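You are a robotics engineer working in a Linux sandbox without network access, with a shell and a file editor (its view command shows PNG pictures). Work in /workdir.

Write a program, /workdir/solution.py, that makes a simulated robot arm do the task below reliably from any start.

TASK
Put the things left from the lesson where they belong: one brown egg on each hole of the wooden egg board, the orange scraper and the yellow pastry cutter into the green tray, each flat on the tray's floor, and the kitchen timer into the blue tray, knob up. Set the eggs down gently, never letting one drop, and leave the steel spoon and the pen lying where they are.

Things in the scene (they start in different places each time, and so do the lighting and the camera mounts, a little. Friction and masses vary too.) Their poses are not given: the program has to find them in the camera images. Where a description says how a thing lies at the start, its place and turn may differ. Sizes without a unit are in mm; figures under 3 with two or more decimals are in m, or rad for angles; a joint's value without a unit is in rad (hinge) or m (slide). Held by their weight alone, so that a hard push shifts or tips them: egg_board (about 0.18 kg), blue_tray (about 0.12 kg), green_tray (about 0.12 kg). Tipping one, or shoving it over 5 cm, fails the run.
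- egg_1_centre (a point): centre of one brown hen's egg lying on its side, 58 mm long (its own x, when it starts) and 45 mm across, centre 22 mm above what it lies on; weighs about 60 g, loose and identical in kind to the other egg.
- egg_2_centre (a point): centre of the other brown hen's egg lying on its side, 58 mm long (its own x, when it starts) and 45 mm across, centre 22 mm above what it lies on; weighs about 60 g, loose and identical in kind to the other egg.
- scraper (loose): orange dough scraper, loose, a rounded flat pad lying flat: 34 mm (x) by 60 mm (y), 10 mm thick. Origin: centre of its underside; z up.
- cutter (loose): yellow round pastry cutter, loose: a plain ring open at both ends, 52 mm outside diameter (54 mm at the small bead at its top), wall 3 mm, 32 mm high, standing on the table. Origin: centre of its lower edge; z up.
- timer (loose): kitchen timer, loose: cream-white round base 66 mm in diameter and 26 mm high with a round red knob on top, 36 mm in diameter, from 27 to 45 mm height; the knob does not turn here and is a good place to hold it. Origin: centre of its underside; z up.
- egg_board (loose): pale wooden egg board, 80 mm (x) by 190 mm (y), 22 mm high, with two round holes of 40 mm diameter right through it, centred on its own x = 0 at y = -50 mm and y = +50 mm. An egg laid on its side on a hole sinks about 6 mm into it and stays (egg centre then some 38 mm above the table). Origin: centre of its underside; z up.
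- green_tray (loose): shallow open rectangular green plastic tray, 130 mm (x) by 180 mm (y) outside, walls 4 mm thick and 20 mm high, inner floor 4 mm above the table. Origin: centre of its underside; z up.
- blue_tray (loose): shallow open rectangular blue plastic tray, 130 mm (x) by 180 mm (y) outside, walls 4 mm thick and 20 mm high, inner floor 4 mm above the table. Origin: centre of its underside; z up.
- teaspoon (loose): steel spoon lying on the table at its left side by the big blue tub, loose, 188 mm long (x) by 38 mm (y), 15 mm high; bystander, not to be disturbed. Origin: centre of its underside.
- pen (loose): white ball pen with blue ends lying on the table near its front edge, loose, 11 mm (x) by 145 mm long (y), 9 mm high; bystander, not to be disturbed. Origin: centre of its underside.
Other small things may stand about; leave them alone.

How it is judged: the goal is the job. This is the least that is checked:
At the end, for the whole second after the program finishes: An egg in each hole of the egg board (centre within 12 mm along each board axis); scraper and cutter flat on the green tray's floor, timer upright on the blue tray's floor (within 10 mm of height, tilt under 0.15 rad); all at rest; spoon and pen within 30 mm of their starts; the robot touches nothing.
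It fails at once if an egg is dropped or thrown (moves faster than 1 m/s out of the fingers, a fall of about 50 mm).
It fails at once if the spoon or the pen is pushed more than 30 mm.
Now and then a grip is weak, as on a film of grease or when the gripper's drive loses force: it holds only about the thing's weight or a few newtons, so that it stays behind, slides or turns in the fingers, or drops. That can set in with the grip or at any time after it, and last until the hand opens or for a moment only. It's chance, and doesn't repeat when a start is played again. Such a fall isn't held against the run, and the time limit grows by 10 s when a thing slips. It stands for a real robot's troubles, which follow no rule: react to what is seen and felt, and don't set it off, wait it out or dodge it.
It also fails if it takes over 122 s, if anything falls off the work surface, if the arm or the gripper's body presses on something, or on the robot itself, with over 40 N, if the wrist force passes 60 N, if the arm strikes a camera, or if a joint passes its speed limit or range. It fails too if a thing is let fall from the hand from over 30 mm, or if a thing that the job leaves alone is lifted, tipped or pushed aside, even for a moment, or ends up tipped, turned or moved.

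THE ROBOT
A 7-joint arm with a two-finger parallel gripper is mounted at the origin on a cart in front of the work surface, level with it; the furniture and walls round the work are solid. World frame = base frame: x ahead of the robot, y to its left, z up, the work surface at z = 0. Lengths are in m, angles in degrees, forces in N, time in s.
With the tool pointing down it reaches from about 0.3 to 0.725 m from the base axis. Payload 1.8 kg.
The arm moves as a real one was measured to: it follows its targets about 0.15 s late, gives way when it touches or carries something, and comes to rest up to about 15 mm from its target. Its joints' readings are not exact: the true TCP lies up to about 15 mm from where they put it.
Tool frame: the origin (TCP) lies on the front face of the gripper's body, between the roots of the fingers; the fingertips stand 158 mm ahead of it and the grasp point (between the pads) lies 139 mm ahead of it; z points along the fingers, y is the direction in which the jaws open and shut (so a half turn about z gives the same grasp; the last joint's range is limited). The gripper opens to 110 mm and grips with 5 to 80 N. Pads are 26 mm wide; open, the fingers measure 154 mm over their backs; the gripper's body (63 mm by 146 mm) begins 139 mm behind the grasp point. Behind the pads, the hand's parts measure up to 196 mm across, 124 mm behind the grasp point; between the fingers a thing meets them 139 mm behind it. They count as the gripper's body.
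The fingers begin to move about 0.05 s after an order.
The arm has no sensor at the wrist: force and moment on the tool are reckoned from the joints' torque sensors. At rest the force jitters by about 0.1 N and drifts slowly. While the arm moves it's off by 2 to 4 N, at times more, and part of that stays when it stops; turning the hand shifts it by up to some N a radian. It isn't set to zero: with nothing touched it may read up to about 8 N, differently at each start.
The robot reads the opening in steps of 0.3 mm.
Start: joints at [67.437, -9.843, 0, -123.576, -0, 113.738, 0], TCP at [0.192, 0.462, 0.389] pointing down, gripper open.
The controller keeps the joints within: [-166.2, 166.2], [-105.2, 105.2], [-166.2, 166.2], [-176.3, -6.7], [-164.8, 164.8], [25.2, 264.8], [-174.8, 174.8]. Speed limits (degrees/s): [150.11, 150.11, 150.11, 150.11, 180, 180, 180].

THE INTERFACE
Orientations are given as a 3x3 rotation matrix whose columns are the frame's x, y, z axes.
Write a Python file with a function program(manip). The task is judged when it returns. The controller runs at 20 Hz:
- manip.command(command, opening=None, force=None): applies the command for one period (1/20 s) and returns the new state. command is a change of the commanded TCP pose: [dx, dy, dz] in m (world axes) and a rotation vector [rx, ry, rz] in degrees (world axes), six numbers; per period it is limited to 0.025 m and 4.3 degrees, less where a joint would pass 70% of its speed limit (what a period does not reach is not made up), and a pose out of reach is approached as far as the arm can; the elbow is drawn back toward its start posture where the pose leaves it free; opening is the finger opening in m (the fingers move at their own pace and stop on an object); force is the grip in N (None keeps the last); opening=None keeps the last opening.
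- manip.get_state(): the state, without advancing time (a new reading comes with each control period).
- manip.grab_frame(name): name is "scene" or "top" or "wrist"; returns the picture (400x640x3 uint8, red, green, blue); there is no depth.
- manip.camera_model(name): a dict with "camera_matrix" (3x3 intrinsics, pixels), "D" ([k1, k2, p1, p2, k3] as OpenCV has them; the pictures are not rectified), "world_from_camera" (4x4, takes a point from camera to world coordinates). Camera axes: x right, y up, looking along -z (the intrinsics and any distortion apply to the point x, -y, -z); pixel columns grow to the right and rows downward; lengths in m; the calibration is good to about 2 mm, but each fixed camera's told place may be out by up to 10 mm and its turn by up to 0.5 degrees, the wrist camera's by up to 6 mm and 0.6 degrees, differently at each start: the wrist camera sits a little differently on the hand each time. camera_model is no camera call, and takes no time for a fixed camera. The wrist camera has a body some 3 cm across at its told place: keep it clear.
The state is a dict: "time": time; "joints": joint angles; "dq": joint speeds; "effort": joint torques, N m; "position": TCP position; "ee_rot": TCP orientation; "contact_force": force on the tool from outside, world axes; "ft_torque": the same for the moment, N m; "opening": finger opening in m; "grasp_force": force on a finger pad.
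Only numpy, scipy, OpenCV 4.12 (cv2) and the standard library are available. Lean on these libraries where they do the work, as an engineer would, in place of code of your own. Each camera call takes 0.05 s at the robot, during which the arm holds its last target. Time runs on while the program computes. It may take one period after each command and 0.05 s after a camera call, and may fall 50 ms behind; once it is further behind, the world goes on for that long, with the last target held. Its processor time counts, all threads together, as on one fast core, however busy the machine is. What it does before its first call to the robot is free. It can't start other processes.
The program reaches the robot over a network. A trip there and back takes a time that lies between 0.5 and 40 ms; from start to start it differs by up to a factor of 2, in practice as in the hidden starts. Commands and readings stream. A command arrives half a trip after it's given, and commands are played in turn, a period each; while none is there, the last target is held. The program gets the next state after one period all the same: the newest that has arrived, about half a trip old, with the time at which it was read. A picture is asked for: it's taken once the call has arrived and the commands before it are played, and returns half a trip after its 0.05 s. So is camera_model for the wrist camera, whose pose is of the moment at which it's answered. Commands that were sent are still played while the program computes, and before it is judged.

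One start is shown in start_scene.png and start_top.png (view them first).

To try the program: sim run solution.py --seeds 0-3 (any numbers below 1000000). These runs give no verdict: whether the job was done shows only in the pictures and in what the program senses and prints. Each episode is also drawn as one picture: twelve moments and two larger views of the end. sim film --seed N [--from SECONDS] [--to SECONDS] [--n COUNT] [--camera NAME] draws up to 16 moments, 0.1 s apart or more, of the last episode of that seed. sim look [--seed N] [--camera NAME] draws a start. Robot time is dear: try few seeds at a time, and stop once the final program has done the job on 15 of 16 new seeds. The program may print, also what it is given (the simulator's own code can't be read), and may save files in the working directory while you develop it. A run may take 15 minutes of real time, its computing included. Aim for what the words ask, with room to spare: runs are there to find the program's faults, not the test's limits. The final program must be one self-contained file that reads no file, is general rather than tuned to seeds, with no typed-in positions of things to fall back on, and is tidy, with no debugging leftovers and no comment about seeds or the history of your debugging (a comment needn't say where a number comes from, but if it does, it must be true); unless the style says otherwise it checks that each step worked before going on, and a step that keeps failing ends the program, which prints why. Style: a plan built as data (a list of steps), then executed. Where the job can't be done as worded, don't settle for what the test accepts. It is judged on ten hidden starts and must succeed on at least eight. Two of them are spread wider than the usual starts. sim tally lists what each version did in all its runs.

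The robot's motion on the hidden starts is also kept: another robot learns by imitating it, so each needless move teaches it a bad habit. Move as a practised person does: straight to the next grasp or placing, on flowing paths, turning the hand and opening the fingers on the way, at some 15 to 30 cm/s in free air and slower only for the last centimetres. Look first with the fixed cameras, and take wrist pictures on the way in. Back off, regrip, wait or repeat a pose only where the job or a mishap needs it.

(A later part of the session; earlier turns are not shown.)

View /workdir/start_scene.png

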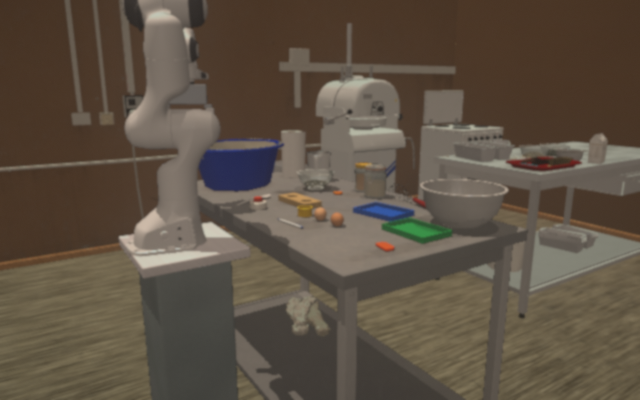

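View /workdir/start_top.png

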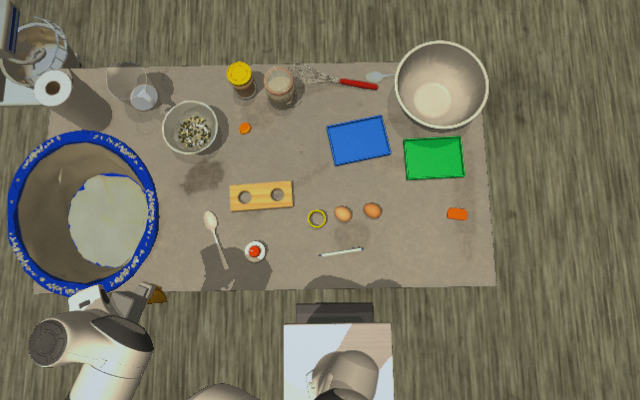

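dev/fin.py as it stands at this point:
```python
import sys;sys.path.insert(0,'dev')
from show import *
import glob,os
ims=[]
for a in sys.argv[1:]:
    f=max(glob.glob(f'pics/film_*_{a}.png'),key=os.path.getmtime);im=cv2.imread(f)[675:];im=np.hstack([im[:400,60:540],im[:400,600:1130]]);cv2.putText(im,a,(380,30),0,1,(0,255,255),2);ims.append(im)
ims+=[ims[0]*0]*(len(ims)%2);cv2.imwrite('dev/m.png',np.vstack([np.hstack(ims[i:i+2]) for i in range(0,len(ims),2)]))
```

```bash
cd /workdir && sim run solution.py --seeds 2000-2007 2>&1 | tail -80 && python3 dev/fin.py $(seq 2000 2007)
```

```bash
cd /workdir && sed -n 1,560p solution.py
```

```bash
cd /workdir && sed -n 561,1200p solution.py
```

```text
seed 2000: ran (27.97 s, 0.42 s of it while the program computed)
  peaks (forces smoothed over 0.04 s; joint_speed as a share of its limit): {'wrist_N': 8.58, 'joint_speed': 0.39}
  printed:
    done: everything is in its place
seed 2001: ran (29.54 s, 0.38 s of it while the program computed)
  peaks (forces smoothed over 0.04 s; joint_speed as a share of its limit): {'wrist_N': 5.55, 'joint_speed': 0.48}
  printed:
    done: everything is in its place
seed 2002: ran (29.62 s, 0.39 s of it while the program computed)
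  peaks (forces smoothed over 0.04 s; joint_speed as a share of its limit): {'wrist_N': 6.55, 'joint_speed': 0.46}
  printed:
    done: everything is in its place
seed 2003: ran (30.45 s, 0.38 s of it while the program computed)
  peaks (forces smoothed over 0.04 s; joint_speed as a share of its limit): {'wrist_N': 7.63, 'joint_speed': 0.51}
  printed:
    done: everything is in its place
seed 2004: ran (32.56 s, 0.4 s of it while the program computed)
  peaks (forces smoothed over 0.04 s; joint_speed as a share of its limit): {'wrist_N': 6.57, 'joint_speed': 0.47}
  printed:
    place egg: it is beside its hole, moving it over
    done: everything is in its place
seed 2005: ran (29.06 s, 0.34 s of it while the program computed)
  peaks (forces smoothed over 0.04 s; joint_speed as a share of its limit): {'wrist_N': 6.09, 'joint_speed': 0.5}
  printed:
    done: everything is in its place
seed 2006: ran (30.04 s, 0.33 s of it while the program computed)
  peaks (forces smoothed over 0.04 s; joint_speed as a share of its limit): {'wrist_N': 7.71, 'joint_speed': 0.47}
  printed:
    done: everything is in its place
seed 2007: ran (28.85 s, 0.29 s of it while the program computed)
  peaks (forces smoothed over 0.04 s; joint_speed as a share of its limit): {'wrist_N': 8.61, 'joint_speed': 0.4}
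  printed:
    done: everything is in its place
seed 2000 drawn, picture: /workdir/pics/film_73_2000.png
seed 2001 drawn, picture: /workdir/pics/film_73_2001.png
seed 2002 drawn, picture: /workdir/pics/film_73_2002.png
seed 2003 drawn, picture: /workdir/pics/film_73_2003.png
seed 2004 drawn, picture: /workdir/pics/film_73_2004.png
seed 2005 drawn, picture: /workdir/pics/film_73_2005.png
seed 2006 drawn, picture: /workdir/pics/film_73_2006.png
seed 2007 drawn, picture: /workdir/pics/film_73_2007.png
8 run
```

```text
"""Clear up after the baking lesson: eggs onto the egg board, tools and timer into their trays.

The top camera gives a map of the table, from which a plan (a list of Steps) is built and then
executed.  The map and the arm's readings disagree by a centimetre or two, so each target is
measured again with the wrist camera on the way in.

Lengths are in m and angles in rad.  A pose is (x, y, z of the underside, yaw).  The hand's
position is the point midway between the fingertips.
"""
import functools
from dataclasses import dataclass

import cv2
import numpy as np
from scipy.optimize import approx_fprime, least_squares
from scipy.spatial.transform import Rotation

cv2.setNumThreads(1)

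FINGER_LENGTH = 0.158
PAD_HALF_WIDTH = 0.013
REACH = (0.27, 0.78)          # distances from the base at which things are looked for
PERIOD = 0.05
EXPOSURE = 0.025              # longest exposure of the wrist camera that is allowed for
CRUISE, APPROACH, CREEP = 0.27, 0.09, 0.025   # m/s
ACCELERATION = 0.7
TURN_RATE = np.radians(65)
WRIST_RANGE = np.radians(135)  # largest yaw of the hand relative to the arm's direction
TUB_HEIGHT, BOWL_HEIGHTS, CLUTTER_HEIGHT = 0.215, (0.1, 0.135), 0.02
TRAY_FLOOR = 0.004
TRAY_INSIDE = (0.060, 0.085)  # half sizes of a tray's floor
EGG_SEAT = 0.016              # underside of an egg that lies on a hole
EXACT, LOOSE, ROUGH = 1.2, 2.5, 4.0    # pixels by which an outline may differ from its model
RELEASE_GAP = 0.014           # by which the fingers open beyond a thing to let it go
PAD_GIVE = 0.005              # by which they close beyond its width when gripping
MAX_TRIES = 4
UP = np.array([0.0, 0.0, 1.0])

# The arm as links (modified Denavit-Hartenberg a, d, alpha) pulled to their target by springs.
LINKS = ((0, 0.333, 0), (0, 0, -90), (0, 0.316, 90), (0.0825, 0, 90), (-0.0825, 0.384, -90), (0, 0, 90), (0.088, 0, 90))
HAND_STIFFNESS = np.repeat((670, 14.7), 3)
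HAND_DAMPING = np.repeat((45, 2.4), 3)
JOINT_STIFFNESS = np.array((40, 30, 50, 25, 35, 25, 10))
JOINT_DAMPING = np.array((4.8, 7.2, 6, 6, 3.6, 2.4, 1.2))
JOINT_FRICTION = np.array((0.6, 1.1, 0.65, 0.7, 0.9, 0.7, 0.25))
ARM_MASS = 8.5


class StepFailed(Exception):
    """A step did not work, but may be tried again."""


class GiveUp(Exception):
    """The job cannot be finished."""


# ---------------------------------------------------------------- geometry

def turn(yaw):
    c, s = np.cos(yaw), np.sin(yaw)
    return np.array([[c, -s, 0], [s, c, 0], [0, 0, 1]])


def pointing_down(yaw):
    return turn(yaw) * [1, -1, -1]


def wrap(angle, period=2 * np.pi):
    return (angle + period / 2) % period - period / 2


def posed(points, pose):
    return points @ turn(pose[3]).T + pose[:3]


def flat_distance(a, b):
    return np.linalg.norm(a[..., :2] - b[..., :2], axis=-1)


def limited(vector, limit):
    return vector * min(1.0, limit / (np.linalg.norm(vector) + 1e-12))


def hull_of(points):
    return points[cv2.convexHull(points.astype(np.float32), returnPoints=False)[:, 0]]


def outside(points, hull):
    """How far points lie outside a convex polygon (negative inside), and the outward normals."""
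    edges = np.roll(hull, -1, axis=0) - hull
    normals = edges[:, ::-1] * [1, -1] / (np.linalg.norm(edges, axis=1, keepdims=True) + 1e-12)
    distances = points @ normals.T - (hull * normals).sum(axis=1)
    return distances.max(axis=1), normals[distances.argmax(axis=1)]


def rings(*profile, count=40):
    """Points on level circles, each given as (radius, z)."""
    a = np.linspace(0, 2 * np.pi, count, endpoint=False)
    return np.vstack([np.c_[r * np.cos(a), r * np.sin(a), np.full(count, z)] for r, z in profile])


def slab(outline, *levels):
    """Points of an outline, mirrored in the y axis, at levels given as (scale, z)."""
    return np.array([(scale * x * side, scale * y, z) for x, y in outline for side in (-1, 1) for scale, z in levels])


def box(size_x, size_y, height):
    return slab([(size_x / 2, size_y / 2), (size_x / 2, -size_y / 2)], (1, 0), (1, height))


def ovoid(length, width, taper, centre_height):
    a = np.linspace(0.05, np.pi - 0.05, 19)
    points = rings(*zip(width / 2 * np.sin(a) * (1 - taper * np.cos(a)), length / 2 * np.cos(a)), count=24)
    return points[:, ::-1] + UP * centre_height


# ---------------------------------------------------------------- the things

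@dataclass(eq=False)
class Kind:
    name: str
    shape: np.ndarray         # points spanning the coloured part; the jaws close along its y
    hue: tuple                # degrees, with the table taken as neutral grey
    saturation: tuple
    round: bool = False
    two_ended: bool = False   # looks different after a half turn
    width: float = 0.0        # between the jaws
    tip_height: float = 0.0   # of the fingertips above the underside when gripping
    force: float = 0.0
    skews: tuple = (0,)       # degrees by which the jaws may be turned where room is short
    base_radius: float = 0.0  # of an uncoloured base under the coloured part
    z_error: float = 0.001    # of a height judged from its apparent size in a sharp picture

    @property
    def height(self):
        return self.shape[:, 2].max()

    def span(self, skew):
        """Width between jaws that are turned by `skew` from their usual direction."""
        return self.width + np.ptp(self.shape @ turn(skew)[:, 1]) - np.ptp(self.shape[:, 1])


SCRAPER_OUTLINE = [(0.026, 0.0168), (0.0297, 0.013), (0.0297, -0.008), (0.0216, -0.0168)]

EGG = Kind("egg", ovoid(0.057, 0.044, 0.097, 0.0225), (8, 50), (0.3, 0.67),
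           two_ended=True, width=0.045, tip_height=0.013, force=14, z_error=0.003,
           skews=tuple(range(-75, 91, 15)))
SCRAPER = Kind("scraper", slab(SCRAPER_OUTLINE, (0.95, 0), (1, 0.002), (1, 0.008), (0.95, 0.01)), (8, 40), (0.67, 1),
               two_ended=True, width=0.034, tip_height=0.0035, force=20, z_error=0.0015, skews=(0, 90))
CUTTER = Kind("cutter", rings((0.0255, 0), (0.0273, 0.030), (0.0273, 0.032)), (42, 85), (0.4, 1),
              round=True, width=0.053, tip_height=0.012, force=15, z_error=0.0015)
TIMER = Kind("timer", rings((0.0177, 0.027), (0.016, 0.042), (0.0127, 0.045)), (-15, 24), (0.55, 1),
             round=True, width=0.036, tip_height=0.032, force=25, base_radius=0.033, z_error=0.002)
BOARD = Kind("egg board", box(0.080, 0.190, 0.022), (15, 90), (0.25, 0.65))
GREEN_TRAY = Kind("green tray", box(0.130, 0.180, 0.020), (105, 170), (0.45, 1))
BLUE_TRAY = Kind("blue tray", box(0.130, 0.180, 0.020), (195, 245), (0.45, 1))

# Where each kind belongs: the holder, and the spots in the holder's frame to choose from.
HOLES = [(0, y, EGG_SEAT) for y in (-0.05, 0.05)]
TRAY_HALVES = [(0, y, TRAY_FLOOR) for y in (-0.04, 0.04)]
HOMES = {EGG: (BOARD, HOLES),
         SCRAPER: (GREEN_TRAY, TRAY_HALVES),
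         CUTTER: (GREEN_TRAY, TRAY_HALVES),
         TIMER: (BLUE_TRAY, [(0, 0, TRAY_FLOOR)])}


@dataclass(eq=False)
class Thing:
    kind: Kind
    pose: np.ndarray          # in the map
    threshold: float          # saturation that separates it from the background
    spot: tuple = None        # the spot of its holder that it has been put on
    askew: bool = False       # it has fallen, and may be lying tilted
    blocked: tuple = ()       # yaws of the hand at which the fingers could not get down to it


# ---------------------------------------------------------------- seeing

class Camera:
    def __init__(self, model, pose=None):
        pose = model["world_from_camera"] if pose is None else pose
        self.matrix, self.distortion = np.array(model["camera_matrix"]), np.array(model["D"])
        self.axes, self.origin = pose[:3, :3] * [1, -1, -1], pose[:3, 3]

    def project(self, points):
        local = (np.atleast_2d(points) - self.origin) @ self.axes
        flat = np.clip(local[:, :2] / np.maximum(local[:, 2:], 0.01), -2, 2)
        r2 = (flat ** 2).sum(axis=1, keepdims=True)
        k1, k2, _, _, k3 = self.distortion
        return flat * (1 + r2 * (k1 + r2 * (k2 + r2 * k3))) @ self.matrix[:2, :2].T + self.matrix[:2, 2]

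    def on_plane(self, pixels, z):
        pixels = np.array(pixels, float).reshape(-1, 1, 2)
        flat = cv2.undistortPoints(pixels, self.matrix, self.distortion)[:, 0]
        rays = np.c_[flat, np.ones(len(flat))] @ self.axes.T
        return self.origin + rays * (z - self.origin[2]) / rays[:, 2:]

    def silhouette(self, points):
        return hull_of(self.project(points))


@dataclass
class Sighting:
    pose: np.ndarray
    agreement: float          # share of the edge points that lie on the fitted outline
    coverage: float           # share of the fitted outline along which the edge was seen
    saturation: float

    @property
    def quality(self):
        return self.agreement * self.coverage


class View:
    """A picture with the camera that took it.

    `smear` is how far, in pixels, motion may have blurred it; `hidden` marks pixels not to be used.
    """

    def __init__(self, picture, camera, table_colour, smear=(0.0, 0.0)):
        self.camera, self.smear = camera, smear
        self.rgb = cv2.transform(picture.astype(np.float32), np.diag(1 / table_colour))
        self.hue, self.saturation, self.value = cv2.split(cv2.cvtColor(self.rgb, cv2.COLOR_RGB2HSV))
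        self.hue[self.hue > 320] -= 360
        self.hidden = np.ones(picture.shape[:2], np.uint8)
        self.hidden[2:-2, 2:-2] = 0

    def region(self, points, margin=0):
        """Mask of a convex body's silhouette, grown by `margin` pixels."""
        mask = np.zeros_like(self.hidden)
        polygon = self.camera.silhouette(points).round().astype(np.int32)
        cv2.fillConvexPoly(mask, polygon, 1)
        return cv2.polylines(mask, [polygon], True, 1, 2 * margin + 1)

    def hide_fingers(self, tool, openings, margin):
        for side in (-1, 1):
            finger = np.vstack([finger_points(opening, side) for opening in openings])
            self.hidden |= self.region(finger @ tool[:3, :3].T + tool[:3, 3], margin)

    def sharpen(self, pixels, normals):
        """Move edge pixels to where the colour is halfway between inside and outside."""
        steps = np.linspace(-1, 1, 17)
        spans = normals * (1.8 + 0.6 * np.abs(normals @ self.smear))[:, None]
        for _ in range(2):
            grid = (pixels[:, None] + spans[:, None] * steps[:, None]).astype(np.float32)
            colours = cv2.remap(self.rgb, grid, None, cv2.INTER_LINEAR, borderMode=cv2.BORDER_REPLICATE)
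            colours = colours - colours[:, -1:]
            colours -= colours.mean(axis=2, keepdims=True)      # grey is left out, and with it shadows
            inner = colours[np.arange(len(colours)), (colours[:, :8] ** 2).sum(axis=2).argmax(axis=1)][:, None]
            share = (colours * inner).sum(axis=2) / ((inner ** 2).sum(axis=2) + 1e-6)
            share = np.maximum.accumulate(share.clip(0, 1)[:, ::-1], axis=1)
            pixels = pixels + spans * ((share.sum(axis=1, keepdims=True) - 0.5) / 8 - 1)
        return pixels

    def outlines(self, hue, threshold, hidden):
        """For each patch of a colour: its contour, its free convex edge and its saturation."""
        mask = ((self.hue >= hue[0]) & (self.hue <= hue[1]) & (self.saturation > threshold)
                & (self.value > 0.12) & (hidden == 0)).astype(np.uint8)
        closed = cv2.morphologyEx(mask, cv2.MORPH_CLOSE, np.ones((3, 3)))
        cut = cv2.dilate(hidden, np.ones((5, 5)))
        for contour in cv2.findContours(closed, cv2.RETR_EXTERNAL, cv2.CHAIN_APPROX_NONE)[0]:
            if len(contour) < 20:
                continue
            pixels = contour[:, 0]
            depth, normals = outside(pixels, hull_of(pixels))
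            free = np.flatnonzero((depth > -1.5) & (cut[pixels[:, 1], pixels[:, 0]] == 0))
            if len(free) >= 15:
                free = free[::1 + len(free) // 150]
                x, y, w, h = cv2.boundingRect(contour)
                patch = np.s_[y:y + h, x:x + w]
                yield (pixels, self.sharpen(pixels[free] + 0.5 * normals[free], normals[free]),
                       np.median(self.saturation[patch][mask[patch] > 0]))

    def fit(self, kind, edge, saturation, guess, spread, tolerance):
        """Fit a kind's silhouette to edge points; `spread` is how uncertain the guess is."""
        def misfit(pose):
            return outside(edge, self.camera.silhouette(posed(kind.shape, pose)))[0]

        def refined(start, free, scale):
            def robust(change):
                pose = start + change * spread * free
                error = misfit(pose) / scale
                return np.r_[scale * np.sign(error) * np.sqrt(np.log1p(error ** 2)), (start - guess) / spread + change]

            result = least_squares(robust, np.zeros(4), lambda change: approx_fprime(change, robust, 1e-4),
                                   method="lm", x_scale=1.0, ftol=3e-3, max_nfev=8)
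            return start + result.x * spread * free

        pose = refined(refined(guess, np.array([1, 1, 0, 0]), 20), 1, 4)
        half_turn = np.array([0, 0, 0, np.pi])
        if kind.two_ended and np.abs(misfit(pose + half_turn)).sum() < np.abs(misfit(pose)).sum():
            pose, guess = pose + half_turn, guess + half_turn
        pose = refined(pose, 1, 0.8)
        good = np.abs(misfit(pose)) < tolerance + 0.1 * np.linalg.norm(self.smear)

        # In a direction that hardly any seen edge faces, the picture tells nothing: keep the guess.
        facing = approx_fprime(pose, misfit, 1e-6)[good, :2]
        facing /= np.linalg.norm(facing, axis=1, keepdims=True) + 1e-9
        counts, directions = np.linalg.eigh(facing.T @ facing)
        blind = directions[:, counts < 6]
        pose[:2] -= blind @ blind.T @ (pose - guess)[:2]

        around = edge[good] - self.camera.project(posed(kind.shape.mean(axis=0), pose))
        sectors = np.histogram(np.arctan2(around[:, 1], around[:, 0]), 18, (-np.pi, np.pi))[0]
        return Sighting(pose, good.mean(), np.mean(sectors > 0), saturation)

    def search(self, kind, threshold, hidden=0, support=lambda point: 0.0, tolerance=EXACT):
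        """Everything within reach that looks like `kind`, best first."""
        size = cv2.contourArea(hull_of(kind.shape[:, :2]).astype(np.float32))
        found = []
        for pixels, edge, saturation in self.outlines(kind.hue, threshold, self.hidden | hidden):
            patch = self.camera.on_plane(hull_of(pixels), kind.shape[:, 2].mean())[:, :2].astype(np.float32)
            centre = cv2.minAreaRect(patch)[0]
            if not (kind.saturation[0] <= saturation <= kind.saturation[1]
                    and REACH[0] < np.hypot(*centre) < REACH[1]
                    and 0.4 < cv2.contourArea(patch) / size < 2):
                continue
            long_in_x = np.ptp(kind.shape[:, 0]) > np.ptp(kind.shape[:, 1])
            moments = cv2.moments(1000 * patch)
            long_axis = np.arctan2(2 * moments["mu11"], moments["mu20"] - moments["mu02"]) / 2
            yaw = wrap(long_axis + (0 if long_in_x else np.pi / 2), np.pi)
            guess = np.r_[centre, support(np.array(centre)), yaw]
            found.append(self.fit(kind, edge, saturation, guess, np.array([0.02, 0.02, 0.0007, 2]), tolerance))
        return sorted((s for s in found if s.agreement > 0.7 and s.coverage > 0.5), key=lambda s: -s.quality)

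    def locate(self, thing, guess, spread, margin, hidden=0, coverage=0.3):
        """Measure a thing expected within `margin` pixels of `guess`; None if it is not seen well."""
        kind = thing.kind
        body = posed(kind.shape, guess)
        hidden = self.hidden | hidden | (1 - self.region(body, margin))
        expected = self.camera.silhouette(body)
        patches = [(cv2.intersectConvexConvex(hull_of(pixels).astype(np.float32),
                                              expected.astype(np.float32))[0], edge, saturation)
                   for pixels, edge, saturation in self.outlines(kind.hue, thing.threshold, hidden)]
        largest = max((overlap for overlap, _, _ in patches), default=0)
        if largest < 0.05 * cv2.contourArea(expected.astype(np.float32)):
            return None
        edge = np.vstack([edge for overlap, edge, _ in patches if overlap > 0.25 * largest])
        seen = self.fit(kind, edge, 0, guess, np.array(spread), ROUGH if thing.askew else EXACT)
        return seen if seen.agreement > 0.6 and seen.coverage > coverage else None

    def hole_is_filled(self, board, pose, hole):
        """Whether a hole of the board is in sight and no table shows through it."""
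        mouth = rings((0.018, BOARD.height)) + (*hole[:2], 0)
        inside = self.region(posed(mouth, pose)) > self.hidden
        area = cv2.contourArea(self.camera.silhouette(posed(mouth, pose)).astype(np.float32))
        return inside.sum() > 0.7 * area and np.mean(self.saturation[inside] > 0.8 * board.threshold) > 0.9


def finger_points(opening, side):
    """The wedge-shaped front of a finger in the tool frame; side is -1 or 1."""
    profile = ((0, 0.001), (0.03, 0.014), (0.055, 0.022), (0.085, 0.030), (0.11, 0.045), (0.14, 0.045))
    return np.array([(x, side * (opening / 2 + y), FINGER_LENGTH - back) for back, thickness in profile
                     for x in (-PAD_HALF_WIDTH, PAD_HALF_WIDTH) for y in (0, thickness)])


class WristCamera:
    def __init__(self, manip, table_colour):
        self.manip, self.table_colour = manip, table_colour
        self.model = manip.camera_model("wrist")
        self.mount = np.linalg.inv(tool_frame(manip.get_state())) @ self.model["world_from_camera"]
        self.calibrate()

    def calibrate(self):
        """Shift the told mount until the fingertips' corners project to where they are seen."""
        view = View(self.manip.grab_frame("wrist"), Camera(self.model, self.mount), self.table_colour)
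        opening = self.manip.get_state()["opening"]
        tips = {side: np.array([(x, side * opening / 2, FINGER_LENGTH) for x in (PAD_HALF_WIDTH, -PAD_HALF_WIDTH)])
                for side in (-1, 1)}
        corners = np.vstack(list(tips.values()))
        for threshold in (0.38, 0.5, 0.3):
            pixels = [pixel for side, tip in tips.items() for pixel in self.tip_corners(view, tip, side, threshold)]
            if len(pixels) < len(corners):
                continue
            result = least_squares(lambda shift: (view.camera.project(corners - shift) - pixels).ravel(),
                                   np.zeros(3), x_scale=1e-3)
            if np.abs(result.fun).max() < 4 and np.linalg.norm(result.x) < 0.015:
                self.mount[:3, 3] += result.x
                return
        print("the fingertips are not seen clearly: using the wrist camera's told mount")

    @staticmethod
    def tip_corners(view, tip, side, threshold):
        """The two ends of a fingertip's edge, where it meets the finger's flanks; none if not seen."""
        patches = list(view.outlines((22, 55), threshold, 1 - view.region(tip, 40)))
        if not patches:
            return []
        edge = max(patches, key=lambda patch: cv2.contourArea(patch[0]))[1]
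        upper, lower = (edge[np.argmax(edge @ (-side, slope))] for slope in (-1, 0.25))
        rows, outward = edge[:, 1], side * (edge[:, 0] - upper[0])
        lines = []
        for part in (edge[(rows < upper[1] + 25) & (outward > 3)],
                     edge[(rows > upper[1] + 3) & (rows < lower[1] - 3) & (outward < 3)],
                     edge[rows > lower[1] + 3]):
            if len(part) < 4:
                return []
            middle = part.mean(axis=0)
            lines.append(np.cross(np.r_[middle, 1], np.r_[np.linalg.svd(part - middle)[2][0], 0]))
        meets = np.cross(lines[:2], lines[1:])
        return meets[:, :2] / meets[:, 2:]

    def look(self):
        """Take a picture, at rest or on the move.  Returns the view and the hand's pose at that time."""
        before = self.manip.get_state()
        picture = self.manip.grab_frame("wrist")
        after = self.manip.get_state()
        elapsed = max(after["time"] - before["time"], PERIOD)
        share = 1 - (PERIOD + EXPOSURE / 5) / elapsed
        tool = (1 - share) * tool_frame(before) + share * tool_frame(after)
        first, camera, last = (Camera(self.model, frame @ self.mount)
                               for frame in (tool_frame(before), tool, tool_frame(after)))
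        below = tool[:3, 3] * [1, 1, 0]
        smear = (last.project(below) - first.project(below))[0] * EXPOSURE / elapsed
        view = View(picture, camera, self.table_colour, smear)
        view.hide_fingers(tool, [before["opening"], after["opening"]], 3)
        return view, hand_pose(tool)


# ---------------------------------------------------------------- the map

class Table:
    """What stands where, as seen by the top camera."""

    def __init__(self, manip):
        self.manip = manip
        self.camera = Camera(manip.camera_model("top"))
        asked = manip.get_state()["time"]
        picture = manip.grab_frame("top")
        self.picture_time = np.clip(manip.get_state()["time"] - asked + 0.008, PERIOD, 2 * PERIOD)
        ahead = np.array([(x, y, 0) for x in np.linspace(0.3, 0.7, 40) for y in np.linspace(-0.4, 0.4, 60)])
        columns, rows = self.camera.project(ahead).astype(int).T
        self.colour = np.median(picture[rows, columns], axis=0)
        view = self.view_of(picture)
        self.holders = {kind: self.find(view, kind, 1)[0] for kind in (BOARD, GREEN_TRAY, BLUE_TRAY)}
        self.items = [thing for kind, count in ((EGG, 2), (SCRAPER, 1), (CUTTER, 1), (TIMER, 1))
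                      for thing in self.find(view, kind, count)]
        self.clutter = self.find_clutter(view)
        self.offsets = {}     # place in the map: the arm's reading there minus the map's
        self.levels = []      # (place in the map, the table's height seen there, its uncertainty)

    def look(self):
        return self.view_of(self.manip.grab_frame("top"))

    def view_of(self, picture):
        view = View(picture, self.camera, self.colour)
        state = self.manip.get_state()
        view.hide_fingers(tool_frame(state), [state["opening"]], 6)
        return view

    @staticmethod
    def find(view, kind, count):
        things = []
        for tolerance in (EXACT, LOOSE):
            sightings = [seen for share in (0.8, 1.0, 1.3)
                         for seen in view.search(kind, share * min(kind.saturation[0], 0.4), tolerance=tolerance)]
            for seen in sorted(sightings, key=lambda s: -s.quality):
                if all(flat_distance(seen.pose, thing.pose) > 0.03 for thing in things):
                    things.append(Thing(kind, seen.pose * [1, 1, 0, 1], min(0.68 * seen.saturation, 0.45)))
                    view.hidden |= view.region(Table.body(things[-1]))
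                    if len(things) == count:
                        return things
        raise GiveUp(f"the top camera shows {len(things)} of {count} {kind.name}(s)")

    def find_clutter(self, view):
        """Points (x, y, height) on everything that is to be left alone.

        These are the other bright or coloured patches.  Their height is judged by their look: a wide
        blue rim is the tub, other wide things beyond reach are bowls, and the rest lies low.
        """
        ground = cv2.morphologyEx(cv2.blur(view.value, (3, 3)), cv2.MORPH_OPEN, np.ones((15, 15)))
        mask = ((view.value > 1.25 * ground) & ((view.value > 1.08) | (ground < 0.6) & (view.saturation < 0.12))
                | (view.saturation > 0.45)).astype(np.uint8)
        for thing in self.things():
            mask[view.region(self.body(thing), 3) > 0] = 0
        count, labels = cv2.connectedComponents(cv2.dilate(mask, np.ones((3, 3))))
        everything = cv2.findNonZero(mask)[:, 0]
        owner = labels[everything[:, 1], everything[:, 0]]
        points = []
        for label in range(1, count):
            pixels = everything[owner == label]
            if len(pixels) < 12:
                continue
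            flat = self.camera.on_plane(pixels, 0)
            breadth, length = sorted(cv2.minAreaRect(flat[:, :2].astype(np.float32))[1])
            at = pixels[:, 1], pixels[:, 0]
            blue = (np.abs(view.hue[at] - 225) < 25) & (view.saturation[at] > 0.45)
            if breadth > 0.2 and blue.mean() > 0.2:
                points.append(self.camera.on_plane(pixels[blue], TUB_HEIGHT))
            elif breadth > 0.07 and np.hypot(*flat.mean(axis=0)[:2]) > REACH[1]:
                points.append(self.camera.on_plane(pixels, np.clip(0.55 * length, *BOWL_HEIGHTS)))
            else:
                points.append(flat + UP * CLUTTER_HEIGHT)
        points = np.vstack(points)
        points = points[np.hypot(points[:, 0], points[:, 1]) < REACH[1] + 0.1]
        return points[np.unique((points[:, :2] // 0.005) @ (1, 1000), return_index=True)[1]]

    def things(self):
        return [*self.holders.values(), *self.items]

    @staticmethod
    def body(thing, pose=None):
        kind = thing.kind
        shape = kind.shape
        if kind.base_radius:
            shape = np.vstack([shape, rings((kind.base_radius, 0), (kind.base_radius, shape[:, 2].min()))])
        return posed(shape, thing.pose if pose is None else pose)

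    def obstacles(self, but=None):
        """Points (x, y, height) on the outlines of all things except one."""
        points = [self.clutter]
        for thing in self.things():
            if thing is not but:
                body = self.body(thing)
                rim = hull_of(body[:, :2])
                rim = resampled(np.vstack([rim, rim[:1]]), 0.005)
                points.append(np.c_[rim, np.full(len(rim), body[:, 2].max())])
        return np.vstack(points)

    def support(self, point):
        """Height of what a loose thing at this place in the map lies on."""
        for kind, holder in self.holders.items():
            if outside(point[None, :2], hull_of(self.body(holder)[:, :2]))[0] < 0:
                return BOARD.height if kind is BOARD else TRAY_FLOOR
        return 0.0

    def holder_of(self, item):
        return self.holders[HOMES[item.kind][0]]

    def contents(self, holder):
        return [item for item in self.items if item.spot and self.holder_of(item) is holder]

    def lookalikes(self, item):
        """The other things of an item's colour."""
        alike = (EGG, BOARD) if item.kind is EGG else ()
        return [thing for thing in self.things() if thing.kind in alike and thing is not item]

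    def free_spots(self, item):
        taken = [other.spot for other in self.contents(self.holder_of(item))]
        return [spot for spot in HOMES[item.kind][1] if spot not in taken]

    def spot_reached(self, item):
        """The spot on which a fallen item happens to lie well, leaving room for the others; or None."""
        holder = self.holder_of(item)
        local = (self.body(item) - holder.pose[:3]) @ turn(holder.pose[3])
        (miss, spot), *others = sorted((flat_distance(local.mean(axis=0), np.array(spot)), spot)
                                       for spot in HOMES[item.kind][1])
        inside = miss < 0.005 if item.kind is EGG else np.all(np.abs(local[:, :2]) < TRAY_INSIDE)
        return spot if inside and spot in self.free_spots(item) and all(gap > 0.07 for gap, _ in others) else None

    def offset(self, point):
        """What to add to a pose in the map to get it in the arm's readings."""
        if not self.offsets:
            return np.zeros(4)
        places, shifts = map(np.array, zip(*self.offsets.items()))
        weights = 1 / (flat_distance(places, point) + 0.02) ** 3
        return np.r_[np.average(shifts, axis=0, weights=weights), self.level(point), 0]

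    def level(self, point):
        """The table's height in the arm's readings, from zero and all heights seen near a point."""
        places, heights, errors = map(np.array, zip(*self.levels))
```

```text
        weights = 1 / (errors ** 2 + (0.012 * flat_distance(places, point)) ** 2)
        return weights @ heights / (weights.sum() + 1 / 0.007 ** 2)

    def expected(self, thing):
        return thing.pose + self.offset(thing.pose)


# ---------------------------------------------------------------- planning

@dataclass
class Step:
    action: str               # "pick", "place" or "withdraw"
    item: Thing = None
    yaw: float = 0.0          # of the hand
    opening: float = 0.0      # of the fingers before gripping or after letting go
    spot: tuple = None
    skew: float = 0.0         # of the hand from the item's own yaw when gripping


def crowding(obstacles, tips, yaws, opening):
    """For each yaw, a cost that grows as the hand at `tips` comes close to the obstacles."""
    near = obstacles[(flat_distance(obstacles, tips) < 0.14) & (obstacles[:, 2] > tips[2] - 0.004)] - tips
    if not len(near):
        return np.zeros(len(yaws))
    height = near[:, 2]
    along_jaws = opening / 2 + np.interp(height, (0, 0.03, 0.06, 0.11, 0.13), (0.002, 0.014, 0.024, 0.03, 0.047))
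    behind = np.interp(height, (0.09, 0.13), (PAD_HALF_WIDTH, 0.035))
    camera_side = behind + np.interp(height, (0.15, 0.18), (0, 0.06))
    c, s = np.cos(yaws)[:, None], np.sin(yaws)[:, None]
    x, y = c * near[:, 0] + s * near[:, 1], c * near[:, 1] - s * near[:, 0]
    dx, dy = np.maximum(x - camera_side, -x - behind), np.abs(y) - along_jaws
    gap = np.hypot(dx.clip(0), dy.clip(0)) + np.maximum(dx, dy).clip(None, 0)
    wanted = np.interp(height, (0.05, 0.1), (0.012, 0.035))
    return 8 * ((1 - gap / wanted).clip(0) ** 2).max(axis=1)


@dataclass(eq=False)
class Station:
    """A place where the hand grips or lets go, with a cost and a Step for each yaw it may have there."""
    tips: np.ndarray
    yaws: np.ndarray
    costs: np.ndarray = None
    steps: list = None


def make_station(table, item, spot=None):
    kind = item.kind
    base = item.pose[:3] if spot is None else posed(np.array(spot), table.holder_of(item).pose)
    tips = base + UP * kind.tip_height
    bearing = np.arctan2(tips[1], tips[0])
    yaws = np.radians(np.arange(-180, 180, 7.5))
    skews = np.zeros_like(yaws)
    if spot is None and not kind.round:
        skews = np.radians(np.r_[kind.skews, np.add(kind.skews, 180)])
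        yaws = bearing + wrap(item.pose[3] + skews - bearing)
    in_range = np.abs(yaws - bearing) < WRIST_RANGE
    yaws, skews = yaws[in_range], wrap(skews[in_range], np.pi)
    gaps = np.array((0.026, 0.020, 0.014) if spot is None else (RELEASE_GAP,))
    openings = gaps[:, None] + [kind.span(skew) for skew in skews]
    obstacles = table.obstacles(but=item)
    costs = np.array([crowding(obstacles, tips, yaws, row[:, None]) + 0.5 * i for i, row in enumerate(openings)])
    steps = [Step("pick" if spot is None else "place", item, yaws[j], openings[i, j], spot, skews[j])
             for j, i in enumerate(costs.argmin(axis=0))]
    awkward = np.interp(np.degrees(np.abs(skews)), (0, 15, 45), (0, 2, 10)) + 0.05 * (yaws - bearing) ** 2
    for yaw in item.blocked if spot is None else ():
        awkward += 15 * (np.abs(wrap(yaws - yaw, np.pi)) < 0.35)
    if spot in HOLES:         # looking along the board, the wrist camera sees neither of its ends
        x, y = (table.holders[BOARD].pose[:3] - tips)[:2]
        awkward += 2 * (np.abs(wrap(yaws - np.arctan2(y, x))) < 0.4)
    return Station(tips, yaws, costs.min(axis=0) + awkward, steps)


def make_plan(table, hand):
    """Choose the order, spots and yaws that finish the job with least motion and most room."""
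    todo = [item for item in table.items if item.spot is None]
    picks = {item: make_station(table, item) for item in todo}
    places = {item: [make_station(table, item, spot) for spot in table.free_spots(item)] for item in todo}
    tall = table.clutter[table.clutter[:, 2] > 2 * CLUTTER_HEIGHT]

    @functools.cache
    def leg_costs(a, b):
        """Cost of going from station a to station b, for each pair of yaws."""
        change = b.yaws - a.yaws[:, None]
        turning = np.abs(change) / TURN_RATE
        sweep, samples = 0, np.radians(np.arange(-180, 180, 15))
        for way, turned in ((0.1, 0.2), (0.3, 0.35), (0.7, 0.65), (0.9, 0.8)):
            near = crowding(tall, a.tips + way * (b.tips - a.tips) + UP * 0.04, samples, 0.07)
            sweep = np.maximum(sweep, np.interp(a.yaws[:, None] + turned * change, samples, near, period=2 * np.pi))
        return np.maximum(flat_distance(a.tips, b.tips) / CRUISE, 1.3 * turning) + 0.4 * turning + sweep

    def advance(route, station):
        """Extend a route, keeping the cheapest way to arrive with each yaw."""
        last, costs, steps = route
        total = costs[:, None] + leg_costs(last, station) + station.costs
        return station, total.min(axis=0), [steps[i] + [step] for step, i in zip(station.steps, total.argmin(axis=0))]

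    routes = [((Station(hand[:3], hand[3:]), np.zeros(1), [[]]), {})]
    for _ in todo:
        routes = [(advance(advance(route, picks[item]), place), {**done, item: place})
                  for route, done in routes for item in todo if item not in done for place in places[item]
                  if all(flat_distance(place.tips, other.tips) > 0.01 for other in done.values())]
        routes = sorted(routes, key=lambda entry: entry[0][1].min())[:120]
    _, costs, steps = routes[0][0]
    return steps[costs.argmin()] + [Step("withdraw")]


# ---------------------------------------------------------------- moving

def tool_frame(state):
    frame = np.eye(4)
    frame[:3, :3], frame[:3, 3] = state["ee_rot"], state["position"]
    return frame


def hand_pose(tool):
    tips = tool[:3, 3] + FINGER_LENGTH * tool[:3, 2]
    bearing = np.arctan2(tips[1], tips[0])
    return np.r_[tips, bearing + wrap(np.arctan2(tool[1, 0], tool[0, 0]) - bearing)]


def lengths_along(points):
    return np.r_[0, np.linalg.norm(np.diff(points, axis=0), axis=1).cumsum()]


def interpolated(at, knots, rows):
    return np.array([np.interp(at, knots, column) for column in np.transpose(rows)]).T


def resampled(points, spacing):
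    along = lengths_along(points)
    return interpolated(np.linspace(0, along[-1], 3 + int(along[-1] / spacing)), along, points)


class Arc:
    """A timed path: straight up by `rise`, over at `height`, and straight down the last `descent`."""

    def __init__(self, start, goal, height, rise=0.0, descent=0.0, creep=0.0):
        self.goal, self.rise, self.descent = goal.copy(), rise, descent
        leave, enter = start[:3] + UP * rise, goal[:3] + UP * descent
        if flat_distance(start, goal) < 0.025:      # nothing to pass over
            height = enter[2]
        first, second = (np.r_[p[:2], max(height, p[2])] for p in (leave, enter))
        bend = limited((second - first) / 2, 0.08)
        t = np.linspace(0, 1, 30)[:, None]
        bends = [(1 - t) ** 2 * a + 2 * t * (1 - t) * b + t ** 2 * c
                 for a, b, c in ((leave, first, first + bend), (second - bend, second, enter))]
        points = resampled(np.vstack([start[:3], *bends, goal[:3]]), 0.002)
        self.along = lengths_along(points) + 1e-7 * np.arange(len(points))
        self.length, ds = self.along[-1], np.diff(self.along)
        left = self.length - self.along

        share = ((self.along - rise) / max(self.length - rise - descent, 1e-7)).clip(0, 1)
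        share = np.cumsum(np.minimum(share, 1 - share).clip(1e-9, 0.15))
        yaws = start[3] + (goal[3] - start[3]) * share / share[-1]
        self.poses = np.c_[points, yaws]

        curvature = np.linalg.norm(np.gradient(np.gradient(points, self.along, axis=0), self.along, axis=0), axis=1)
        speed = np.minimum(np.sqrt(1.5 * ACCELERATION / (curvature + 1e-6)),
                           TURN_RATE / (np.abs(np.gradient(yaws, self.along)) + 1e-6)).clip(None, CRUISE)
        speed[left < descent] = speed[left < descent].clip(None, APPROACH)
        speed[left < creep] = CREEP
        speed[[0, -1]] = 0
        for i in range(len(ds)):
            speed[i + 1] = min(speed[i + 1], np.sqrt(speed[i] ** 2 + 2 * ACCELERATION * ds[i]))
        for i in reversed(range(len(ds))):
            speed[i] = min(speed[i], np.sqrt(speed[i + 1] ** 2 + ACCELERATION * ds[i]))
        self.times = np.r_[0, np.cumsum(2 * ds / (speed[1:] + speed[:-1]))]

    def pose(self, time):
        return interpolated(time, self.times, self.poses)

    def covered(self, time):
        return np.interp(time, self.times, self.along)


def jacobians(joints):
    """The arm's Jacobians at the flange and at the TCP."""
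    frame, origin, axes, origins = np.eye(3), np.zeros(3), [], []
    for (length, offset, twist), angle in zip(LINKS, np.radians(joints)):
        origin = origin + length * frame[:, 0]
        frame = frame @ np.roll(turn(np.radians(twist)), 1, axis=(0, 1)) @ turn(angle)
        origin = origin + offset * frame[:, 2]
        axes.append(frame[:, 2])
        origins.append(origin)
    return [np.c_[np.cross(axes, origin + ahead * frame[:, 2] - origins), axes].T for ahead in (0.107, 0.1905)]


def drag(state, twist, acceleration):
    """How far (shift, turn) a target must lead the TCP to overcome damping, friction and inertia."""
    flange, tcp = jacobians(state["joints"])
    speeds = np.radians(state["dq"])
    speeds = speeds + np.linalg.pinv(tcp) @ (twist - tcp @ speeds)
    stiffness = flange.T * HAND_STIFFNESS @ flange + np.diag(JOINT_STIFFNESS)
    damping = flange.T * HAND_DAMPING @ flange + np.diag(JOINT_DAMPING)
    torque = damping @ speeds + JOINT_FRICTION * np.tanh(speeds / 0.012) + flange[:3].T @ (ARM_MASS * acceleration)
    return tcp @ np.linalg.solve(stiffness, torque)


class Arm:
    """Leads the fingertips along a reference, making up for the arm's drag and sag."""

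    def __init__(self, manip, picture_time):
        self.manip, self.picture_time = manip, picture_time
        self.delay = picture_time
        self.state = manip.get_state()
        self.commanded = tool_frame(self.state)
        self.reference, self.velocity = self.hand, np.zeros(4)
        self.history = [(self.state["time"], self.reference)]
        self.error, self.trim = np.zeros(3), np.zeros(3)
        self.opening = self.force = None      # the standing order to the fingers

    @property
    def hand(self):
        return hand_pose(tool_frame(self.state))

    def send(self, reference, velocity=np.zeros(4), acceleration=np.zeros(4), lead=0.0, trimming=True):
        """One control period.  Trimming must be off while the hand touches something."""
        self.reference, self.velocity = reference.copy(), velocity
        self.error = (interpolated(self.state["time"] - self.delay, *zip(*self.history)) - self.hand)[:3]
        if trimming:
            slow = np.interp(np.linalg.norm(velocity[:3]), (0.1, 0.2), (1, 0))
            self.trim += PERIOD * (2 * slow * limited(self.error, 0.006) - (1 - slow) * self.trim)
            self.trim = limited(self.trim, 0.02)
        target = reference + lead * velocity
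        ahead = drag(self.state, np.r_[velocity[:3], 0, 0, velocity[3]], acceleration[:3])
        rotation = Rotation.from_rotvec(ahead[3:]).as_matrix() @ pointing_down(target[3])
        position = target[:3] + UP * FINGER_LENGTH + ahead[:3] + self.trim
        shift = limited(position - self.commanded[:3, 3], 0.024)
        twist = limited(Rotation.from_matrix(rotation @ self.commanded[:3, :3].T).as_rotvec(), np.radians(4.2))
        self.commanded[:3, 3] += shift
        self.commanded[:3, :3] = Rotation.from_rotvec(twist).as_matrix() @ self.commanded[:3, :3]
        self.state = self.manip.command(np.r_[shift, np.degrees(twist)], self.opening, self.force)
        self.history = self.history[-10:] + [(self.state["time"], self.reference)]

    def follow(self, arc, goal=None, looks=(), slack=0.008):
        """Run along an arc, yielding after each period the length to go and whether a picture is due.

        Pictures are due at the lengths to go in `looks`; the target is sent ahead so that the arm
        keeps moving while it is held for the picture.  The caller may change `goal` in place: the
        path then bends over to it, and the descent is held back until the hand is within `slack` of it.
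        """
        goal = arc.goal if goal is None else goal
        looks, time, held_back = list(looks), 0.0, 0
        correction, drift, pace, left = np.zeros(4), np.zeros(4), 1.0, arc.length
        while time < arc.times[-1]:
            pending = goal - arc.goal - correction
            drift += 0.6 * (np.r_[limited(5 * pending[:3], 0.08), np.clip(5 * pending[3], -0.7, 0.7)] - drift)
            correction += PERIOD * drift
            astray = np.linalg.norm((pending[:3] + self.error)[:2]) + 0.02 * abs(pending[3])
            waiting = arc.descent - 0.02 < left < arc.descent and astray > slack and held_back < 20
            held_back += waiting
            pace += 0.5 * ((0.0 if waiting else 1.0) - pace)
            time += pace * PERIOD
            left = arc.length - arc.covered(time)
            look = bool(looks) and left < looks[0] and time > 0.2
            before, now, after = (arc.pose(time + dt) for dt in (-0.1, 0, 0.1))
            self.send((before + 4 * now + after) / 6 + correction, pace * (after - before) / 0.2 + drift,
                      pace ** 2 * (before - 2 * now + after) / 0.1 ** 2, look * self.picture_time / 2)
            yield left, look
            if look:
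                looks.pop(0)
                time += pace * self.picture_time

    def move(self, goal):
        """Go straight to a goal."""
        for _ in self.follow(Arc(self.reference, goal, height=0.0)):
            pass
        self.send(goal)

    def pause(self, periods):
        for _ in range(periods):
            self.send(self.reference, trimming=False)

    def brake(self):
        velocity = self.velocity * [1, 1, self.velocity[2] > 0, 1]
        for share in (0.8, 0.6, 0.4, 0.2, 0):
            self.send(self.reference + PERIOD * share * velocity, share * velocity, -2 * velocity)

    def ease_off(self, lift):
        """Stop pressing down, and hold the hand just above where it is."""
        self.reference[2] = self.hand[2] + lift
        self.history = [(self.state["time"], self.reference)]
        self.trim[2] = 0
        self.send(self.reference, np.r_[UP * 0.01, 0], trimming=False)


class Touch:
    """Notices the upward force of a contact, against the force read just before."""

    def __init__(self, arm):
        self.arm, self.readings = arm, []

    def felt(self, threshold):
        self.readings.append(self.arm.state["contact_force"][2])
        return len(self.readings) > 4 and self.readings[-1] - np.median(self.readings[-12:-2]) > threshold


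# ---------------------------------------------------------------- doing

class Job:
    def __init__(self, manip):
        self.table = Table(manip)
        self.wrist = WristCamera(manip, self.table.colour)
        self.arm = Arm(manip, self.table.picture_time)
        self.rise = 0.0           # how far the fingers must go straight up to be free
        self.grip_width = 0.0
        self.in_hand = None       # the held item's pose relative to the hand

    def run(self):
        """Execute the plan.  After a failed step, find the item again and plan the rest anew."""
        actions = {"pick": self.pick, "place": self.place, "withdraw": self.withdraw}
        failures = dict.fromkeys(self.table.items, 0)
        plan = make_plan(self.table, self.arm.reference)
        while plan:
            step = plan.pop(0)
            try:
                actions[step.action](step)
            except StepFailed as failure:
                name = step.item.kind.name
                print(f"{step.action} {name}: {failure}")
                failures[step.item] += 1
                if failures[step.item] >= MAX_TRIES:
                    raise GiveUp(f"{MAX_TRIES} tries with the {name} failed, the last because {failure}")
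                self.recover(step)
                plan = make_plan(self.table, self.arm.reference)

    def pick(self, step):
        """Fly to the item, measuring it on the way in, and grip it."""
        arm, table, item, kind = self.arm, self.table, step.item, step.item.kind

        def grasp_for(pose):
            twist = 0 if kind.round else np.clip(wrap(pose[3] + step.skew - step.yaw, np.pi), -0.2, 0.2)
            return np.r_[pose[:3] + UP * kind.tip_height, step.yaw + twist]

        goal = grasp_for(table.expected(item))
        descent = kind.height - kind.tip_height + (0.02 if table.offsets else 0.03)
        height = max(self.clear_height(goal), goal[2] + descent + 0.025)
        arc = Arc(arm.reference, goal, height, self.rise, descent, creep=0.009 - kind.tip_height)
        self.rise = 0.0
        looks, pose, touched = [descent + 0.07, descent], None, False
        slack = (step.opening - kind.span(step.skew)) / 2 - 0.003
        for left, look in arm.follow(arc, goal, looks, slack):
            if arc.length - left > arc.rise + 0.01 or left < descent + 0.03:
                arm.opening = step.opening
            if look:
                looks.pop(0)
                view = self.wrist.look()[0]
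                seen = self.measure(view, item, self.masks(view, table.lookalikes(item), 2))
                if seen is not None:
                    pose = seen
                    goal[:] = grasp_for(pose)
            touched = left < descent and arm.state["grasp_force"] > 0.5
            if touched or (pose is None and not looks):
                break
        if pose is None:
            raise StepFailed("it is not where it was seen")
        for _ in range(15):
            miss = (goal - arm.hand) * [1, 1, 1, 0]
            if touched or (np.hypot(*miss[:2]) < 0.003 and -0.0015 < miss[2] < 0.004):
                break
            arm.send(goal, 1.5 * miss)
            touched = arm.state["grasp_force"] > 0.5
        if touched:
            arm.ease_off(0.003)
            if arm.hand[2] > goal[2] + 0.007:
                item.blocked += (goal[3],)
                raise StepFailed("the fingers met something on the way down")
        self.grip(kind, kind.span(step.skew))
        self.in_hand = np.r_[(pose - arm.hand)[:3] @ turn(arm.hand[3]) * [1, 0, 1], -step.skew]

    def place(self, step):
        """Set the item down on its spot, let go, and check that it is there."""
        table, item, kind = self.table, step.item, step.item.kind
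        holder = table.holder_of(item)
        holder_pose = self.set_down(step, table.expected(holder))
        if kind is EGG:
            holder_pose = self.seat(step, holder_pose)
        self.release(max(step.opening, self.grip_width + PAD_GIVE + RELEASE_GAP))
        item.askew = False
        self.rise = kind.height - kind.tip_height + 0.005

        view = self.wrist.look()[0]
        pose = np.r_[posed(np.array(step.spot), holder_pose), step.yaw + self.in_hand[3]]
        if kind is EGG:
            in_place = view.hole_is_filled(holder, holder_pose, step.spot)
        else:
            seen = view.locate(item, pose, (0.01, 0.01, 0.0005, 0.3), 25)
            in_place = seen is not None and flat_distance(seen.pose, pose) < 0.015
        if not in_place:
            raise StepFailed("it is not seen in its place")
        item.pose, item.spot = np.r_[posed(np.array(step.spot), holder.pose), pose[3]], step.spot

    def withdraw(self, step):
        if self.rise:
            self.arm.move(self.arm.reference + np.r_[UP * (self.rise + 0.04), 0])

    def tips_over(self, step, holder_pose):
        """Where the fingertips are when the held item lies on its spot."""
        return posed(np.array(step.spot), holder_pose) - turn(step.yaw) @ self.in_hand[:3]

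    def set_down(self, step, holder_pose):
        """Carry the held item to its spot and lower it until it touches.  Returns the holder's pose."""
        arm, item = self.arm, step.item
        overshoot = 0.012         # the path aims below the spot, and ends on contact
        goal = np.r_[self.tips_over(step, holder_pose) - UP * overshoot, step.yaw]
        descent = overshoot + 0.028
        height = max(self.clear_height(goal, but=item) + item.kind.tip_height, goal[2] + descent + 0.02)
        arc = Arc(arm.reference, goal, height, 0.02, descent, creep=overshoot + 0.008)
        touch = Touch(arm)
        for left, look in arm.follow(arc, goal, looks=(descent + 0.07, descent + 0.004)):
            if arm.state["opening"] < self.grip_width - 0.01:
                raise StepFailed("it slipped out of the fingers")
            if look:
                holder_pose = self.measure_while_holding(item, holder_pose)
                goal[:3] = self.tips_over(step, holder_pose) - UP * overshoot
            if touch.felt(2.5 if left < overshoot + 0.005 else 6) and left < descent:
                break
        arm.ease_off(0.002)
        return holder_pose

    def seat(self, step, board_pose):
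        """Make sure, before letting go, that an egg has come down on its hole.  Returns the board's pose."""
        for attempt in range(MAX_TRIES):
            if attempt:
                print("place egg: it is beside its hole, moving it over")
                board_pose = self.set_down(step, board_pose)
            board_pose = self.measure_while_holding(step.item, board_pose)
            if flat_distance(self.arm.hand, self.tips_over(step, board_pose)) < 0.008:
                return board_pose
        raise GiveUp("the egg keeps coming down beside its hole")

    def grip(self, kind, span):
        arm = self.arm
        arm.force = kind.force
        for between in np.arange(arm.state["opening"] - 0.007, span - 0.004, -0.007):
            arm.opening = between
            arm.send(arm.reference)
        arm.opening = 0.0
        for _ in range(15):
            before = arm.state["opening"]
            arm.pause(1)
            if before - arm.state["opening"] < 0.0005:
                break
        self.grip_width = arm.state["opening"]
        if not kind.width - 0.007 < self.grip_width + PAD_GIVE < span + 0.011:
            raise StepFailed(f"the fingers closed to {1000 * self.grip_width:.0f} mm")

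    def release(self, opening):
        arm = self.arm
        for between in np.linspace(arm.state["opening"], opening, 5)[1:]:
            arm.opening = between
            arm.pause(1)
        for _ in range(20):
            if arm.state["opening"] > opening - 0.004:
                return
            arm.pause(1)
        raise GiveUp("the fingers do not open")

    def clear_height(self, goal, but=None):
        """Height that passes over the low things between the hand and a goal."""
        offset = self.table.offset(goal)[:3]
        points = self.table.obstacles(but)
        points = points[points[:, 2] < BOWL_HEIGHTS[0] - 0.01] + offset
        way = resampled(np.array([self.arm.reference[:2], goal[:2]]), 0.03)
        near = flat_distance(points[:, None], way).min(axis=1) < 0.065
        return points[near, 2].max(initial=offset[2] + 0.02) + 0.028

    def masks(self, view, things, margin, in_map=False):
        """The pixels that some things cover."""
        mask = np.zeros_like(view.hidden)
        for thing in things:
            mask |= view.region(self.table.body(thing, None if in_map else self.table.expected(thing)), margin)
        return mask

    def measure(self, view, thing, hidden):
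        """A thing's pose in the arm's readings, or None.  Also learns how the map is offset there."""
        table = self.table
        spread = (0.03, 0.03, 0.0001 if thing.askew else 0.005, 0.5)
        seen = view.locate(thing, table.expected(thing), spread, 50 if table.offsets else 65, hidden,
                           coverage=0.4 if thing in table.items else 0.2)
        if seen is None or thing.askew:
            return seen and seen.pose
        place, height = thing.pose[:2].copy(), seen.pose[2] - thing.pose[2]
        error = thing.kind.z_error * (1 + np.linalg.norm(view.smear) / 1.5) / seen.quality
        table.levels.append((place, height, error))
        ray = posed(thing.kind.shape.mean(axis=0), seen.pose) - view.camera.origin
        seen.pose[:3] += ray / ray[2] * (table.level(place) - height)
        table.offsets[tuple(place)] = seen.pose[:2] - place
        return seen.pose

    def measure_while_holding(self, item, holder_pose):
        """See where the item sits along the pads.  Returns its holder's pose, updated if it is seen."""
        holder = self.table.holder_of(item)
        view, hand = self.wrist.look()
        held = np.r_[posed(self.in_hand[:3], hand), hand[3] + self.in_hand[3]]
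        seen = view.locate(item, held, (0.005, 0.001, 0.0003, 0.1), 20, coverage=0.2)
        if seen is not None:
            held = seen.pose
            self.in_hand[0] = ((held - hand)[:3] @ turn(hand[3]))[0]
        hidden = view.region(self.table.body(item, held), 8) | self.masks(view, self.table.contents(holder), 8)
        measured = self.measure(view, holder, hidden)
        return holder_pose if measured is None else measured

    def recover(self, step):
        """Let go, and look for the item: from where the hand is, from higher up, from out of the way."""
        arm, item = self.arm, step.item
        arm.brake()
        if arm.state["opening"] > item.kind.width / 2:      # fingers shut on nothing are opened higher up
            self.release(step.opening)
        self.rise = 0.0
        here = arm.reference.copy()
        swing = -0.6 if here[1] > 0 else 0.6
        aside = turn(swing) @ np.r_[0.42 * here[:2] / np.hypot(*here[:2]), 0.2]
        outlooks = [np.r_[here[:2], max(here[2], item.kind.height + 0.04), here[3]],
                    np.r_[here[:2], 0.2, here[3]], np.r_[aside, here[3] + swing]]
        for outlook in outlooks:
            if np.linalg.norm(outlook - arm.reference) > 0.003:
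                arm.move(outlook)
            if arm.opening < step.opening:
                self.release(step.opening)
            if self.find_again(item, LOOSE if item.kind is EGG else EXACT):
                item.spot = self.table.spot_reached(item)
                return
        if not self.find_again(item, LOOSE):
            raise GiveUp(f"the {item.kind.name} is not to be seen within reach, lying so that it can be gripped")

    def find_again(self, item, tolerance):
        """Follow a lost item with the cameras until it lies still, and enter it in the map."""
        last = None
        for _ in range(30):
            pose = self.glimpse(item, tolerance)
            if pose is None:
                return False
            if last is not None and flat_distance(pose, last) < 0.0015:
                break
            last = pose
            self.arm.pause(3)
        item.pose, item.askew = pose, True
        return True

    def glimpse(self, item, tolerance):
        """A lost item's pose in the map, from the wrist camera or else the top camera, or None."""
        table, holder = self.table, self.table.holder_of(item)
        others = [thing for thing in (*table.items, table.holders[BOARD]) if thing is not item]
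        for in_map in (False, True):
            view = table.look() if in_map else self.wrist.look()[0]
            offset = np.zeros(4) if in_map else table.offset(self.arm.reference)
            hidden = self.masks(view, others if in_map else table.lookalikes(item), 1, in_map)
            for seen in view.search(item.kind, item.threshold, hidden,
                                    lambda point: table.support(point - offset[:2]) + offset[2], tolerance):
                if flat_distance(table.clutter, seen.pose - offset).min() > 0.01:
                    return seen.pose - offset
            for hole in table.free_spots(item) if item.kind is EGG else ():
                if not in_map and view.hole_is_filled(holder, table.expected(holder), hole):
                    return np.r_[posed(np.array(hole), holder.pose), 0]
        return None


def program(manip):
    try:
        Job(manip).run()
        print("done: everything is in its place")
    except GiveUp as reason:
        print(f"stopped: {reason}")
```

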